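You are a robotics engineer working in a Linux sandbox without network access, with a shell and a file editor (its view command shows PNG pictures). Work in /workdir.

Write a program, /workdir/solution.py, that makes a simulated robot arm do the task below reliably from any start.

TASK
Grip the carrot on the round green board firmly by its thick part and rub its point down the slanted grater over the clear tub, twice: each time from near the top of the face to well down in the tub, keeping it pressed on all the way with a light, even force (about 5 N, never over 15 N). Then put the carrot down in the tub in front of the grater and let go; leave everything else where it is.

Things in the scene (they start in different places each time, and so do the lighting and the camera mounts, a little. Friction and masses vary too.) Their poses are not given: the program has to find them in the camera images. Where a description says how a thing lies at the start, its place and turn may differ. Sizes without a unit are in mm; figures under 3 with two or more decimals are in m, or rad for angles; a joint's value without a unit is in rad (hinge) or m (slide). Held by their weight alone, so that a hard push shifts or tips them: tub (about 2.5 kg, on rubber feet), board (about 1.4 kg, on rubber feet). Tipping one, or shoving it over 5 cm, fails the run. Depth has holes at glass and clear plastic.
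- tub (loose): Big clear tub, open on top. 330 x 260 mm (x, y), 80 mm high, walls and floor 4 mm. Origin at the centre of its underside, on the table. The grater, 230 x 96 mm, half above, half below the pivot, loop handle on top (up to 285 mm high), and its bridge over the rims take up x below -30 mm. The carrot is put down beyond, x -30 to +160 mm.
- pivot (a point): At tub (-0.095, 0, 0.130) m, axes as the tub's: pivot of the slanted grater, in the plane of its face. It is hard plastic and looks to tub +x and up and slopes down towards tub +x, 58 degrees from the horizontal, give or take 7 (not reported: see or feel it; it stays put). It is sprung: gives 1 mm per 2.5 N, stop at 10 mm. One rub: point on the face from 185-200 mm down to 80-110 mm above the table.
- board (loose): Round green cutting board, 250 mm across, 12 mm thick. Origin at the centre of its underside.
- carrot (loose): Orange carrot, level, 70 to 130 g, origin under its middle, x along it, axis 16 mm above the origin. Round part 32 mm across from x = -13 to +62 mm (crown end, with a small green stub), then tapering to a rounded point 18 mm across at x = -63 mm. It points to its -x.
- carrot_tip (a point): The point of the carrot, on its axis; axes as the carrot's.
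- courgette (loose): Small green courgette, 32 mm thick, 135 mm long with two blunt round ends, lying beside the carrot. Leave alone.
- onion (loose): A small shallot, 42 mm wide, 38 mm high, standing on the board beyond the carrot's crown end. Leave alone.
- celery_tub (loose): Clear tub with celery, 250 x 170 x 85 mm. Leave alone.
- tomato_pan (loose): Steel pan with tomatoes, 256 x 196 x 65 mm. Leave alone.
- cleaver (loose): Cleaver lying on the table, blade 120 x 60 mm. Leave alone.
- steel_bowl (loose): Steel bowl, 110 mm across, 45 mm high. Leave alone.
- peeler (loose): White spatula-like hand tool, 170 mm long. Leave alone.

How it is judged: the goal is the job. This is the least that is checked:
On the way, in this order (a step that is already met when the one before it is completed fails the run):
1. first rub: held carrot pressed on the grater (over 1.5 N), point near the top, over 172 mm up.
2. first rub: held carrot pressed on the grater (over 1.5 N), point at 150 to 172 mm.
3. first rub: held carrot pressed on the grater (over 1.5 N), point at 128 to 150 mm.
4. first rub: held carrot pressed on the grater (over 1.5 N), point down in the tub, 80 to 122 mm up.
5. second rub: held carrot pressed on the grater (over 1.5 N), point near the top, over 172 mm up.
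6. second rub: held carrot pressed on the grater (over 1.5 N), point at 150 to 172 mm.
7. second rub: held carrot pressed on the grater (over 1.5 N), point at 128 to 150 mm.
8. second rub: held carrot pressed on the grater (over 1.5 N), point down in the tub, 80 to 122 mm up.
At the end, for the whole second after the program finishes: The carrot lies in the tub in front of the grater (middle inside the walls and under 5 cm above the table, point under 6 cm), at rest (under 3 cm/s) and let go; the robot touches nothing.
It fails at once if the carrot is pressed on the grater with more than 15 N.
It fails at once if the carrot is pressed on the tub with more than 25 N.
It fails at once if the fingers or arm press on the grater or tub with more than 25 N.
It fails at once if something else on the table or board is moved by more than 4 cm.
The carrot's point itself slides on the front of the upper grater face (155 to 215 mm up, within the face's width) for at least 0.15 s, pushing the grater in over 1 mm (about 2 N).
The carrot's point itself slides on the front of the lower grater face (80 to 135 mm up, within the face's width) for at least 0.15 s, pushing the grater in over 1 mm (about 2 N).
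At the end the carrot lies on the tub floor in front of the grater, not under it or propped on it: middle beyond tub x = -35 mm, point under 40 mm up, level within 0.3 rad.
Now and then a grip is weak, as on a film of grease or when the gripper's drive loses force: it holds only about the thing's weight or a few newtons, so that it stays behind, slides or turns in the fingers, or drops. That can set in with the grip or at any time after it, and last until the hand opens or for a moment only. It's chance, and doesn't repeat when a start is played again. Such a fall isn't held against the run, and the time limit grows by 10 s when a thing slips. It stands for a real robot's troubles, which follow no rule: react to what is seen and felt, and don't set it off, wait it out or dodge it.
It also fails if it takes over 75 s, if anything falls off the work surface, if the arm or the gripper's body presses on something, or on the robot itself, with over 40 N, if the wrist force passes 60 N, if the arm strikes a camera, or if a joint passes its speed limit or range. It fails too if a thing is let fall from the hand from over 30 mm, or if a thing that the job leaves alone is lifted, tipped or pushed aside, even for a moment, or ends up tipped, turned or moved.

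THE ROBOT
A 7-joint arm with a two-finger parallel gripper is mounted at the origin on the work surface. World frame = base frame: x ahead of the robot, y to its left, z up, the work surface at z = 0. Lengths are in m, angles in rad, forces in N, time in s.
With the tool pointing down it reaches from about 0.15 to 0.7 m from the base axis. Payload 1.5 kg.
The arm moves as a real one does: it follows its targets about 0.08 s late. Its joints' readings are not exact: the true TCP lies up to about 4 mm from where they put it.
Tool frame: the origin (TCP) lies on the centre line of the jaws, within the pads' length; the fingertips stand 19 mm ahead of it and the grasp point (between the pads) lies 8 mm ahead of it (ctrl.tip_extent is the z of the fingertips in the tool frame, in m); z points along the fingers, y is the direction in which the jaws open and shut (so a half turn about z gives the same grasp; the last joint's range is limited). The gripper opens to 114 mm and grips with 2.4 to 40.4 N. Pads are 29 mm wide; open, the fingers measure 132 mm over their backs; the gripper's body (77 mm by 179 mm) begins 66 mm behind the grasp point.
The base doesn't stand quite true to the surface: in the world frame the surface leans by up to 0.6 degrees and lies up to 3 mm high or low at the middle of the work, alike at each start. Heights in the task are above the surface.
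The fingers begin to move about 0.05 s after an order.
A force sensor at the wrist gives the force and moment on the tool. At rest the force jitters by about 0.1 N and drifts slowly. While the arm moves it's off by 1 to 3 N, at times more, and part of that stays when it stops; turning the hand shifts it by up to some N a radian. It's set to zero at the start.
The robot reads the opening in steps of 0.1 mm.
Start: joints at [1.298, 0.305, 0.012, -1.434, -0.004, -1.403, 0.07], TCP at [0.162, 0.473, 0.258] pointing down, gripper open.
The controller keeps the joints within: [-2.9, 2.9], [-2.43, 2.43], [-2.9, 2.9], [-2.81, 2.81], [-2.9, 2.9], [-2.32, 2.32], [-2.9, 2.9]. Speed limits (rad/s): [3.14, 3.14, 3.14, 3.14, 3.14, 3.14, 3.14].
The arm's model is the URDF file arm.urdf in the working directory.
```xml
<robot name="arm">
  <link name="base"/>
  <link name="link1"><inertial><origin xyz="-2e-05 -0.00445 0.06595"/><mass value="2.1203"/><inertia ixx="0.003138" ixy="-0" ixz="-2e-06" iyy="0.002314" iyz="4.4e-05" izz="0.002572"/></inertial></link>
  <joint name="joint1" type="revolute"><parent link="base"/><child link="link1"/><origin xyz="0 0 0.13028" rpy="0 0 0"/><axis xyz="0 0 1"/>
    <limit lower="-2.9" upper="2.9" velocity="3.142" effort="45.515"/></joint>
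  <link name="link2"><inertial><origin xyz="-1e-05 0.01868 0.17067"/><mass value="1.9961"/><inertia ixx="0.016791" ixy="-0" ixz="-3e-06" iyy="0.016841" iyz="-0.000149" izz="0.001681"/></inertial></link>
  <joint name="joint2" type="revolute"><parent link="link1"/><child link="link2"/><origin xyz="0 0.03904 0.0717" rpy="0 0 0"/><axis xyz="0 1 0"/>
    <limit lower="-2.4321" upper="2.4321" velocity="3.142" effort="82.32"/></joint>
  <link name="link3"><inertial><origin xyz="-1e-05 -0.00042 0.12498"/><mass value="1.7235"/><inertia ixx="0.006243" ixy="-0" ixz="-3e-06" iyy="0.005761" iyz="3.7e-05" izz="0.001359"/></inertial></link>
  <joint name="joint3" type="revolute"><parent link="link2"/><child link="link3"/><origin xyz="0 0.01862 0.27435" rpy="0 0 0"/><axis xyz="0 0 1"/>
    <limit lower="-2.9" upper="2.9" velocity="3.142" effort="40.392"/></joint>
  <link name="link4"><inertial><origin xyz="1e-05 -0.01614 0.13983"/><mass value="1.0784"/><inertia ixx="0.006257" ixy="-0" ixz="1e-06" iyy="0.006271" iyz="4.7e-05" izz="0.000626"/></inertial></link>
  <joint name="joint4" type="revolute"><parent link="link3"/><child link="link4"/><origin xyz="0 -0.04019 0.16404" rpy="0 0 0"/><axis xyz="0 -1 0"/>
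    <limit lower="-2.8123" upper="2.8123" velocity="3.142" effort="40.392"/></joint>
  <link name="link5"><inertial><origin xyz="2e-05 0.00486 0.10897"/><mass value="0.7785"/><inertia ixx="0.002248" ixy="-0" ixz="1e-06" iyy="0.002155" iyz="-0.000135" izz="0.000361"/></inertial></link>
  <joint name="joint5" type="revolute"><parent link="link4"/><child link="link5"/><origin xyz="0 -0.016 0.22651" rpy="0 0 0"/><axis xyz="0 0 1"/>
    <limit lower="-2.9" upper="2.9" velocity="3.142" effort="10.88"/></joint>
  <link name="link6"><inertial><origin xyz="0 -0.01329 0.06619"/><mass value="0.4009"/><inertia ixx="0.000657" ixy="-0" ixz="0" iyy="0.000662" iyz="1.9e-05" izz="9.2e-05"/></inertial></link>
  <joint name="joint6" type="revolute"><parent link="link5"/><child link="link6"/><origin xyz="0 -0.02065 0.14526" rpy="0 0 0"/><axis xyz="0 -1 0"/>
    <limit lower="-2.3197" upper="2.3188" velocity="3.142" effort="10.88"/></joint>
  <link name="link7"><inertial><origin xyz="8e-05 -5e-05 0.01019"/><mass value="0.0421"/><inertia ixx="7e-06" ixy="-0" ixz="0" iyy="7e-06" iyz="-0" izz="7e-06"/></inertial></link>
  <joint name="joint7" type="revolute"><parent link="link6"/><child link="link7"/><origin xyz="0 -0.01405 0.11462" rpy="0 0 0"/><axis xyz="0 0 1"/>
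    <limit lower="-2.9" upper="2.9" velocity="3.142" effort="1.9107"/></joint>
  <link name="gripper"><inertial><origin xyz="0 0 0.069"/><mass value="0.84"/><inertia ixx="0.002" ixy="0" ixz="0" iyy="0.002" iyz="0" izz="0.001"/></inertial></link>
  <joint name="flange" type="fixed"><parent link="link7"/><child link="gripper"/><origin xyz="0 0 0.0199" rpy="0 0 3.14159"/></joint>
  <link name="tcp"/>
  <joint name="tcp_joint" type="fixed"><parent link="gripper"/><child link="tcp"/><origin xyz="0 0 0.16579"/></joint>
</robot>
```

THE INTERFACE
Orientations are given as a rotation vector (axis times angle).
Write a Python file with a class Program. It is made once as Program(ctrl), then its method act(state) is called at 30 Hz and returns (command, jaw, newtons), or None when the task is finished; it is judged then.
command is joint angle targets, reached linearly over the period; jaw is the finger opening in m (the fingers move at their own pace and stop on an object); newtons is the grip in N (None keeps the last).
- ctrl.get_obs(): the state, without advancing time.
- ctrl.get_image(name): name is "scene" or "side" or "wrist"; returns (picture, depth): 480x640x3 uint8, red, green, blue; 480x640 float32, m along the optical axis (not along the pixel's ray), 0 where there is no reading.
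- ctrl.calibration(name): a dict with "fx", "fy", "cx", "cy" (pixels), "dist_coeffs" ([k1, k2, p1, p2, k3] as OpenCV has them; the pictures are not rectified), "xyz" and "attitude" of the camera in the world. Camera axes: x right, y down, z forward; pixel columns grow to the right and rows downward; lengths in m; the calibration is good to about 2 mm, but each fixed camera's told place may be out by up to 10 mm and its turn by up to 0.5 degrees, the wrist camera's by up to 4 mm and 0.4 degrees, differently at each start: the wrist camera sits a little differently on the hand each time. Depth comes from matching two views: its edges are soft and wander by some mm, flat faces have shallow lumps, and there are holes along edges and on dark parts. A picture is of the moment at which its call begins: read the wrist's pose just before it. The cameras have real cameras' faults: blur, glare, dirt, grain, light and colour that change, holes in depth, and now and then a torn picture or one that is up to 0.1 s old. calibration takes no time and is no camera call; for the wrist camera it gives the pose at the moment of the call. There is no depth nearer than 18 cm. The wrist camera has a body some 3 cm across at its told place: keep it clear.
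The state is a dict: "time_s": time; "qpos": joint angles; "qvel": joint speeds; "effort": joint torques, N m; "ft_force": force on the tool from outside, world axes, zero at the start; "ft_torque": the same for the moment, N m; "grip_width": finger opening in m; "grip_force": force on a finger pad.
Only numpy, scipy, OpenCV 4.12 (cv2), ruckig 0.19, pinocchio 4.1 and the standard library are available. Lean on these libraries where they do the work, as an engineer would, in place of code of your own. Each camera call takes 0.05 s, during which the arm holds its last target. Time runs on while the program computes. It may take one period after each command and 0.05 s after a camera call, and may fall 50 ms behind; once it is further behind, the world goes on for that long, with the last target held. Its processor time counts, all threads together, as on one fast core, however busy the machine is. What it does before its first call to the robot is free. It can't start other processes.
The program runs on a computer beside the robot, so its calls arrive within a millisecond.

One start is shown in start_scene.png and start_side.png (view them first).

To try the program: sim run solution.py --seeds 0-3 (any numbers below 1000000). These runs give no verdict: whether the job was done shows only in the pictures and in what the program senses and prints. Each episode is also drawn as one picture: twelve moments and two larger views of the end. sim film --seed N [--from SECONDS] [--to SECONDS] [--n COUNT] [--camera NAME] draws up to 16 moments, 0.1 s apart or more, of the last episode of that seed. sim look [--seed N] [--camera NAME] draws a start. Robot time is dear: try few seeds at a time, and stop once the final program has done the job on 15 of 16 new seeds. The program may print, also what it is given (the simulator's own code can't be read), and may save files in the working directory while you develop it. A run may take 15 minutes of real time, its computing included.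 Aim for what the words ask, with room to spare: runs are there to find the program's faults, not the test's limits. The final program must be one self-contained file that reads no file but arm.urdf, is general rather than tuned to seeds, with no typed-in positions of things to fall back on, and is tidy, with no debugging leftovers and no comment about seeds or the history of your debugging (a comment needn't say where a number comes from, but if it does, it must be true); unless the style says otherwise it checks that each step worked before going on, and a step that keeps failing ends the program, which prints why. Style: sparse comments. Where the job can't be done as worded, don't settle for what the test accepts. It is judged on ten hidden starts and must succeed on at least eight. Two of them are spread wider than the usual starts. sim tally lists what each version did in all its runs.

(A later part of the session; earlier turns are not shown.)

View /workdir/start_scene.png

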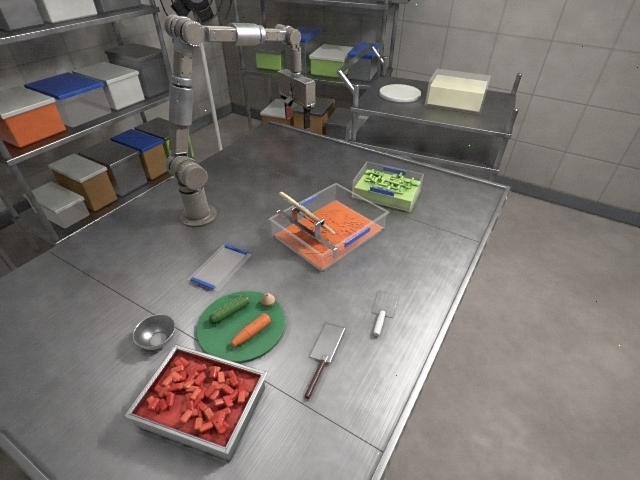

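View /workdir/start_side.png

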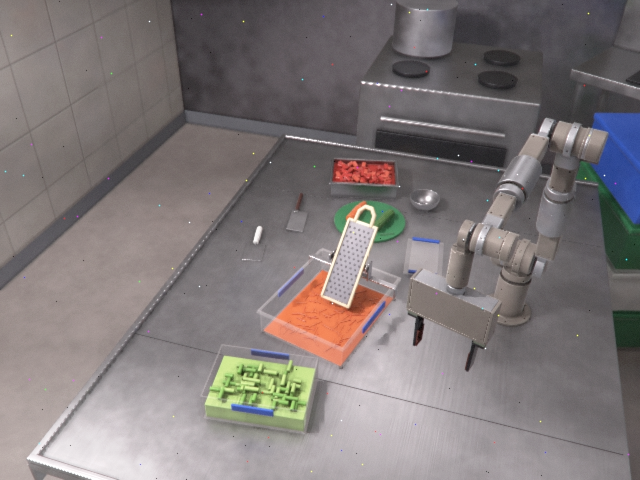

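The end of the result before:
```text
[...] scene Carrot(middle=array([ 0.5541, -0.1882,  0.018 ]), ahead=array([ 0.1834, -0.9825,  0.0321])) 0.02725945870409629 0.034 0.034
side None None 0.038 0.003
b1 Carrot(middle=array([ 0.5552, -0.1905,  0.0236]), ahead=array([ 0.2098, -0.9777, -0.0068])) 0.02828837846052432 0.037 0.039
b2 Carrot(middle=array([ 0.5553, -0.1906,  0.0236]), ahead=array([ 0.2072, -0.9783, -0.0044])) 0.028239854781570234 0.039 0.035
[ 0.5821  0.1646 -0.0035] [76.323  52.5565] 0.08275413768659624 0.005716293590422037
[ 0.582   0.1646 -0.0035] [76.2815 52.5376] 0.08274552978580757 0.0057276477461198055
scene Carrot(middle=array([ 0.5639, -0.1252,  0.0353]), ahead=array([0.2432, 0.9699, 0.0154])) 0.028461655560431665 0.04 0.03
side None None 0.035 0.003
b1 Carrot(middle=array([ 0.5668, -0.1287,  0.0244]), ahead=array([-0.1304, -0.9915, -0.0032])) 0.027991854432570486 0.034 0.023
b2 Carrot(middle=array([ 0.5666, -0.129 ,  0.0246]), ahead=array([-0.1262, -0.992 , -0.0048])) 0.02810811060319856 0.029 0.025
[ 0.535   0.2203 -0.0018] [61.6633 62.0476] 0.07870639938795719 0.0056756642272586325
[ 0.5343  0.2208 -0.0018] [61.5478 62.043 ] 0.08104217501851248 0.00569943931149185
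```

```bash
cd /workdir; cat > dev/go.sh <<'E'
cd /workdir; cat solution.py dev/tail.py $2 > dev/logged.py; sim run dev/logged.py --seeds $1
E
sh dev/go.sh 0-1
```

```text
seed 0: ran (40.96 s, 0.07 s of it while the program computed)
  peaks (forces smoothed over 0.04 s; joint_speed as a share of its limit): {'wrist_N': 6.44, 'joint_speed': 0.55}
  printed:
    Carrot(middle=array([ 0.56386171, -0.12517965,  0.03529396]), ahead=array([0.24321042, 0.96985172, 0.01537295])) Carrot(middle=array([ 0.56764945, -0.1285719 ,  0.02393588]), ahead=array([-0.12675956, -0.99193104,  0.00219591]))
    down -0.0033333177777881452
    Carrot(middle=array([ 0.56244105,  0.27376201, -0.00175087]), ahead=array([-0.47116451, -0.88204535, -0.        ])) Carrot(middle=array([0.56274507, 0.27324105, 0.01783678]), ahead=array([-4.71572109e-01, -8.81827412e-01,  4.01258093e-04]))
    data/r_000.pkl (array([ 0.534,  0.221, -0.002]), array([61.9, 62. ]), np.float64(0.077))
seed 1: ran (40.58 s, 0.1 s of it while the program computed)
  peaks (forces smoothed over 0.04 s; joint_speed as a share of its limit): {'wrist_N': 6.56, 'joint_speed': 0.54}
  printed:
    Carrot(middle=array([ 0.54714766, -0.21982975,  0.01990284]), ahead=array([ 0.07906909, -0.9967709 , -0.01399497])) Carrot(middle=array([ 0.54485835, -0.21927639,  0.02297235]), ahead=array([ 0.06948378, -0.99758038, -0.00232099]))
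    down -0.002666651555565634
    Carrot(middle=array([ 0.5853836 ,  0.31117635, -0.00260456]), ahead=array([-0.07146326, -0.99744323, -0.        ])) Carrot(middle=array([0.58942731, 0.31049142, 0.01713847]), ahead=array([-0.06185578, -0.99807414, -0.00467758]))
    data/r_001.pkl (array([ 0.581,  0.251, -0.003]), array([85.9, 55.5]), np.float64(0.083))
seed 0 drawn, picture: /workdir/pics/film_7_0.png
seed 1 drawn, picture: /workdir/pics/film_7_1.png
2 run
```

View /workdir/pics/film_7_0.png

```bash
cd /workdir; cat > dev/pl.py <<'E'
import sys;sys.path.insert(0,'.')
from u import *
from solution import *
arm=Arm()
def panel(t,series,lo,hi,title,W=1500,H=230,step=1):
    im=np.full((H,W,3),255,'u1');X=lambda x:((np.array(x)-t[0])/(t[-1]-t[0])*(W-50)+40).astype(int);Y=lambda y:(H-10-(np.clip(y,lo,hi)-lo)/(hi-lo)*(H-20)).astype(int)
    for y in np.arange(lo,hi+1e-9,step): cv2.line(im,(40,int(Y(y))),(W,int(Y(y))),(220,220,220));cv2.putText(im,'%g'%y,(2,int(Y(y))+4),0,.35,(0,0,0))
    for x in range(int(t[0])+1,int(t[-1])+1): cv2.line(im,(int(X(x)),0),(int(X(x)),H),(230,230,230));cv2.putText(im,str(x),(int(X(x)),H-2),0,.35,(0,0,0))
    for s,c in zip(series,[(0,0,220),(0,150,0),(220,0,0),(0,0,0),(200,0,200)]): cv2.polylines(im,[np.c_[X(t),Y(np.array(s))].astype('i4')],False,c)
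    cv2.putText(im,title,(50,14),0,.45,(0,0,0));return im
out=[]
for n in sys.argv[1:]:
    d=pickle.load(open('data/r_%03d.pkl'%int(n),'rb'));L=d['log'];T=d['tub']
    zs=[m for m in d['marks'] if m[1]=='zero'];i0=zs[0][0]-20;i1=[m for m in d['marks'] if m[1]=='end'][-1][0]+5
    Z=np.array([([zs[0]]+[m for m in zs if m[0]<=i])[-1][2] for i in range(i0,i1)])
    S=L[i0:i1];t=[s['time_s'] for s in S];B=np.array([T['normal'],T['uphill'],T['axes'][:,1]]).T
    F=(np.array([s['ft_force'] for s in S])-Z)@B
    P=np.array([arm.fk(s['qpos'])[0] for s in S]);C=np.array([s['pose'][:3] for s in S])
    ref=C[[m for m in d['marks'] if m[1]=='touch'][0][0]-i0]
    out+=[panel(t,F.T,-3,9,f'{n} F normal(red) uphill(green) across(blue)'),panel(t,[-(C-ref)@B[:,0]*1e3,-(P-ref)@B[:,0]*1e3,(P[:,2]-ref[2])*50+3],-4,5,'depth cmd(red) measured(green) mm; z/20 blue')]
    print([m for m in d['marks'] if m[1] in('touch','end')])
    last=None
    for s in L:
        if s['where']!=last: last=s['where']; print('%.1f %s w=%.1f f=%.1f'%(s['time_s'],last,s['grip_width']*1e3,s['grip_force']),end='; ') if len(sys.argv)==2 or n==sys.argv[1] else 0
cv2.imwrite('pics/a.png',np.vstack(out))
E
python3 dev/pl.py 0 1
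cat > dev/im.py <<'E'
import sys
from u import *
rows=[]
for n in sys.argv[1:]:
    d=pickle.load(open('data/r_%03d.pkl'%int(n),'rb'))
    r=[cv2.putText(i['a'][1][80:360,170:430,::-1].copy(),'%.1f'%i['t'],(3,15),0,.5,(255,255,255)) for i in d['img'] if i['cam']=='wrist'][1:]
    r+=[0*r[0]]*(-len(r)%8)
    rows+=[np.hstack(r[i:i+8]) for i in range(0,len(r),8)]
cv2.imwrite('pics/b.png',np.vstack(rows))
E
python3 dev/im.py 0 1
```

View /workdir/pics/a.png

View /workdir/pics/b.png

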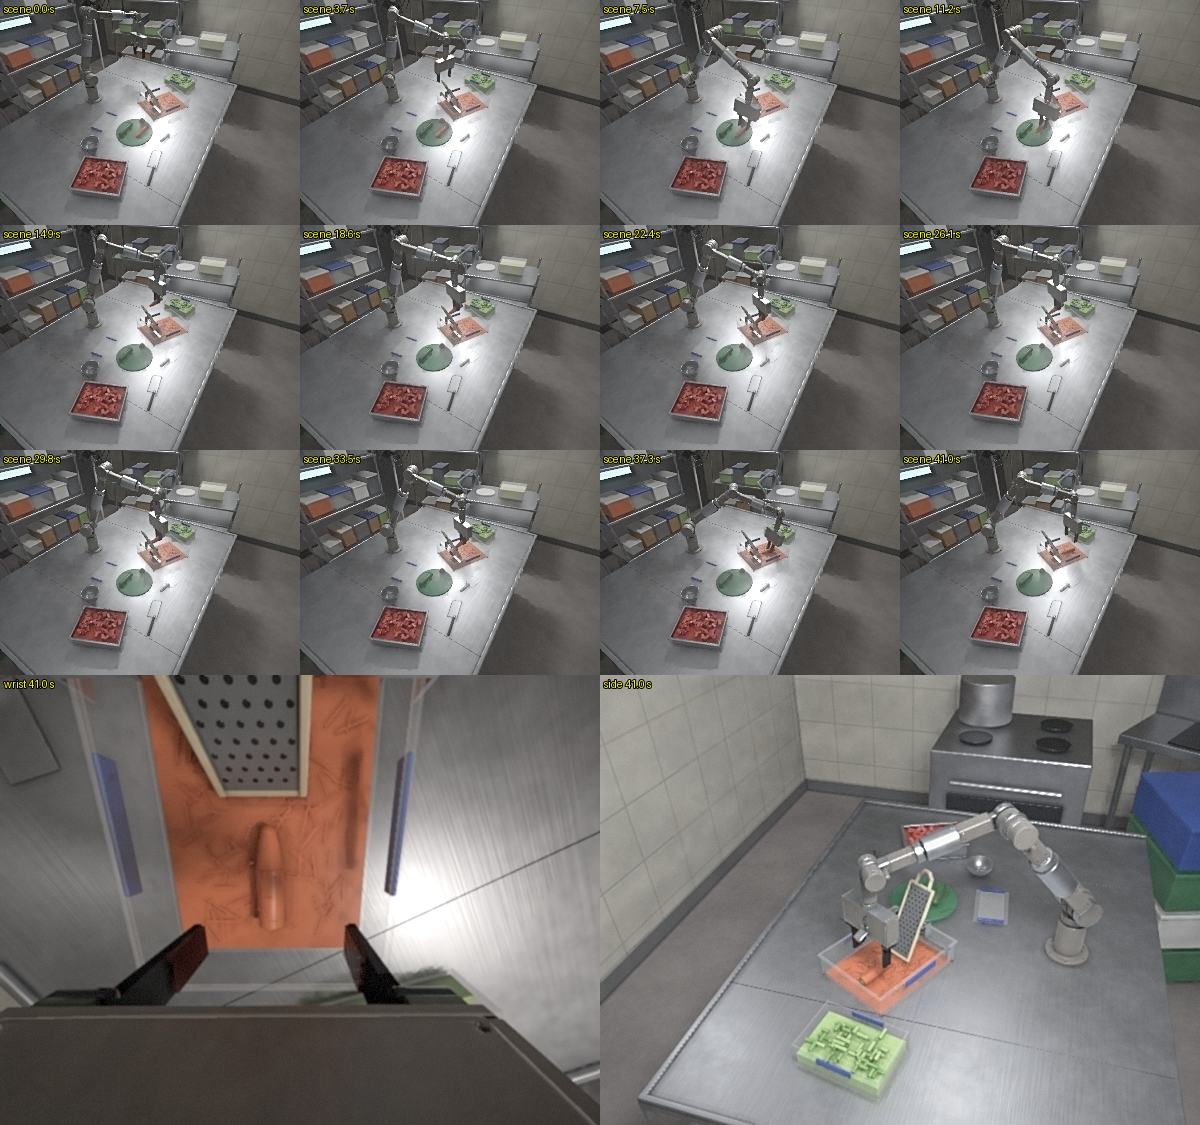

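```text
[(526, 'touch', -0.0015999999999999955), (700, 'end', np.float64(-0.0013932405306684979)), (812, 'touch', -0.0015999999999999955), (986, 'end', np.float64(-0.0012962072459036748))]
0.0  w=114.3 f=0.0; 0.2 survey/travel w=114.3 f=0.0; 2.0 survey/wait w=114.0 f=0.0; 2.4 locate/travel w=114.0 f=0.0; 5.9 locate/wait w=114.0 f=0.0; 6.2 pick/travel w=114.0 f=0.0; 6.9 pick/move/step_to w=60.1 f=0.0; 7.6 pick/settled_force w=60.0 f=0.0; 7.8 pick/step_to w=60.0 f=0.0; 9.0 pick/wait w=60.0 f=0.0; 10.2 pick/move/step_to w=31.5 f=40.0; 11.1 pick/wait w=31.5 f=40.0; 11.3 rub/travel w=31.5 f=40.0; 15.7 rub/move/step_to w=31.5 f=40.0; 16.2 rub/wait w=31.5 f=40.0; 16.5 rub/settled_force w=31.5 f=40.0; 16.7 rub/step_to w=31.5 f=40.0; 22.3 rub/move/step_to w=31.5 f=40.0; 23.4 rub/wait w=31.5 f=40.0; 23.8 rub/move/step_to w=31.5 f=40.0; 24.4 rub/travel w=31.5 f=40.0; 25.3 rub/move/step_to w=31.5 f=40.0; 25.9 rub/wait w=31.5 f=40.0; 26.1 rub/settled_force w=31.5 f=40.0; 26.3 rub/step_to w=31.5 f=40.0; 31.9 rub/move/step_to w=31.5 f=40.0; 33.0 rub/wait w=31.5 f=40.0; 33.5 rub/move/step_to w=31.5 f=40.0; 34.0 put_down/travel w=31.5 f=40.0; 34.8 put_down/move/step_to w=31.5 f=40.0; 35.6 put_down/settled_force w=31.5 f=40.0; 35.8 put_down/step_to w=31.5 f=40.0; 37.2 put_down/wait w=31.5 f=40.0; 37.8 put_down/move/step_to w=55.0 f=0.0; 38.6 locate/travel w=55.0 f=0.0; 39.3 locate/wait w=113.8 f=0.0; [(493, 'touch', 4.7704895589362195e-18), (674, 'end', np.float64(1.3289799854765852e-05)), (794, 'touch', 0.00026666666666667145), (975, 'end', np.float64(-1.955541865785344e-05))]
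```

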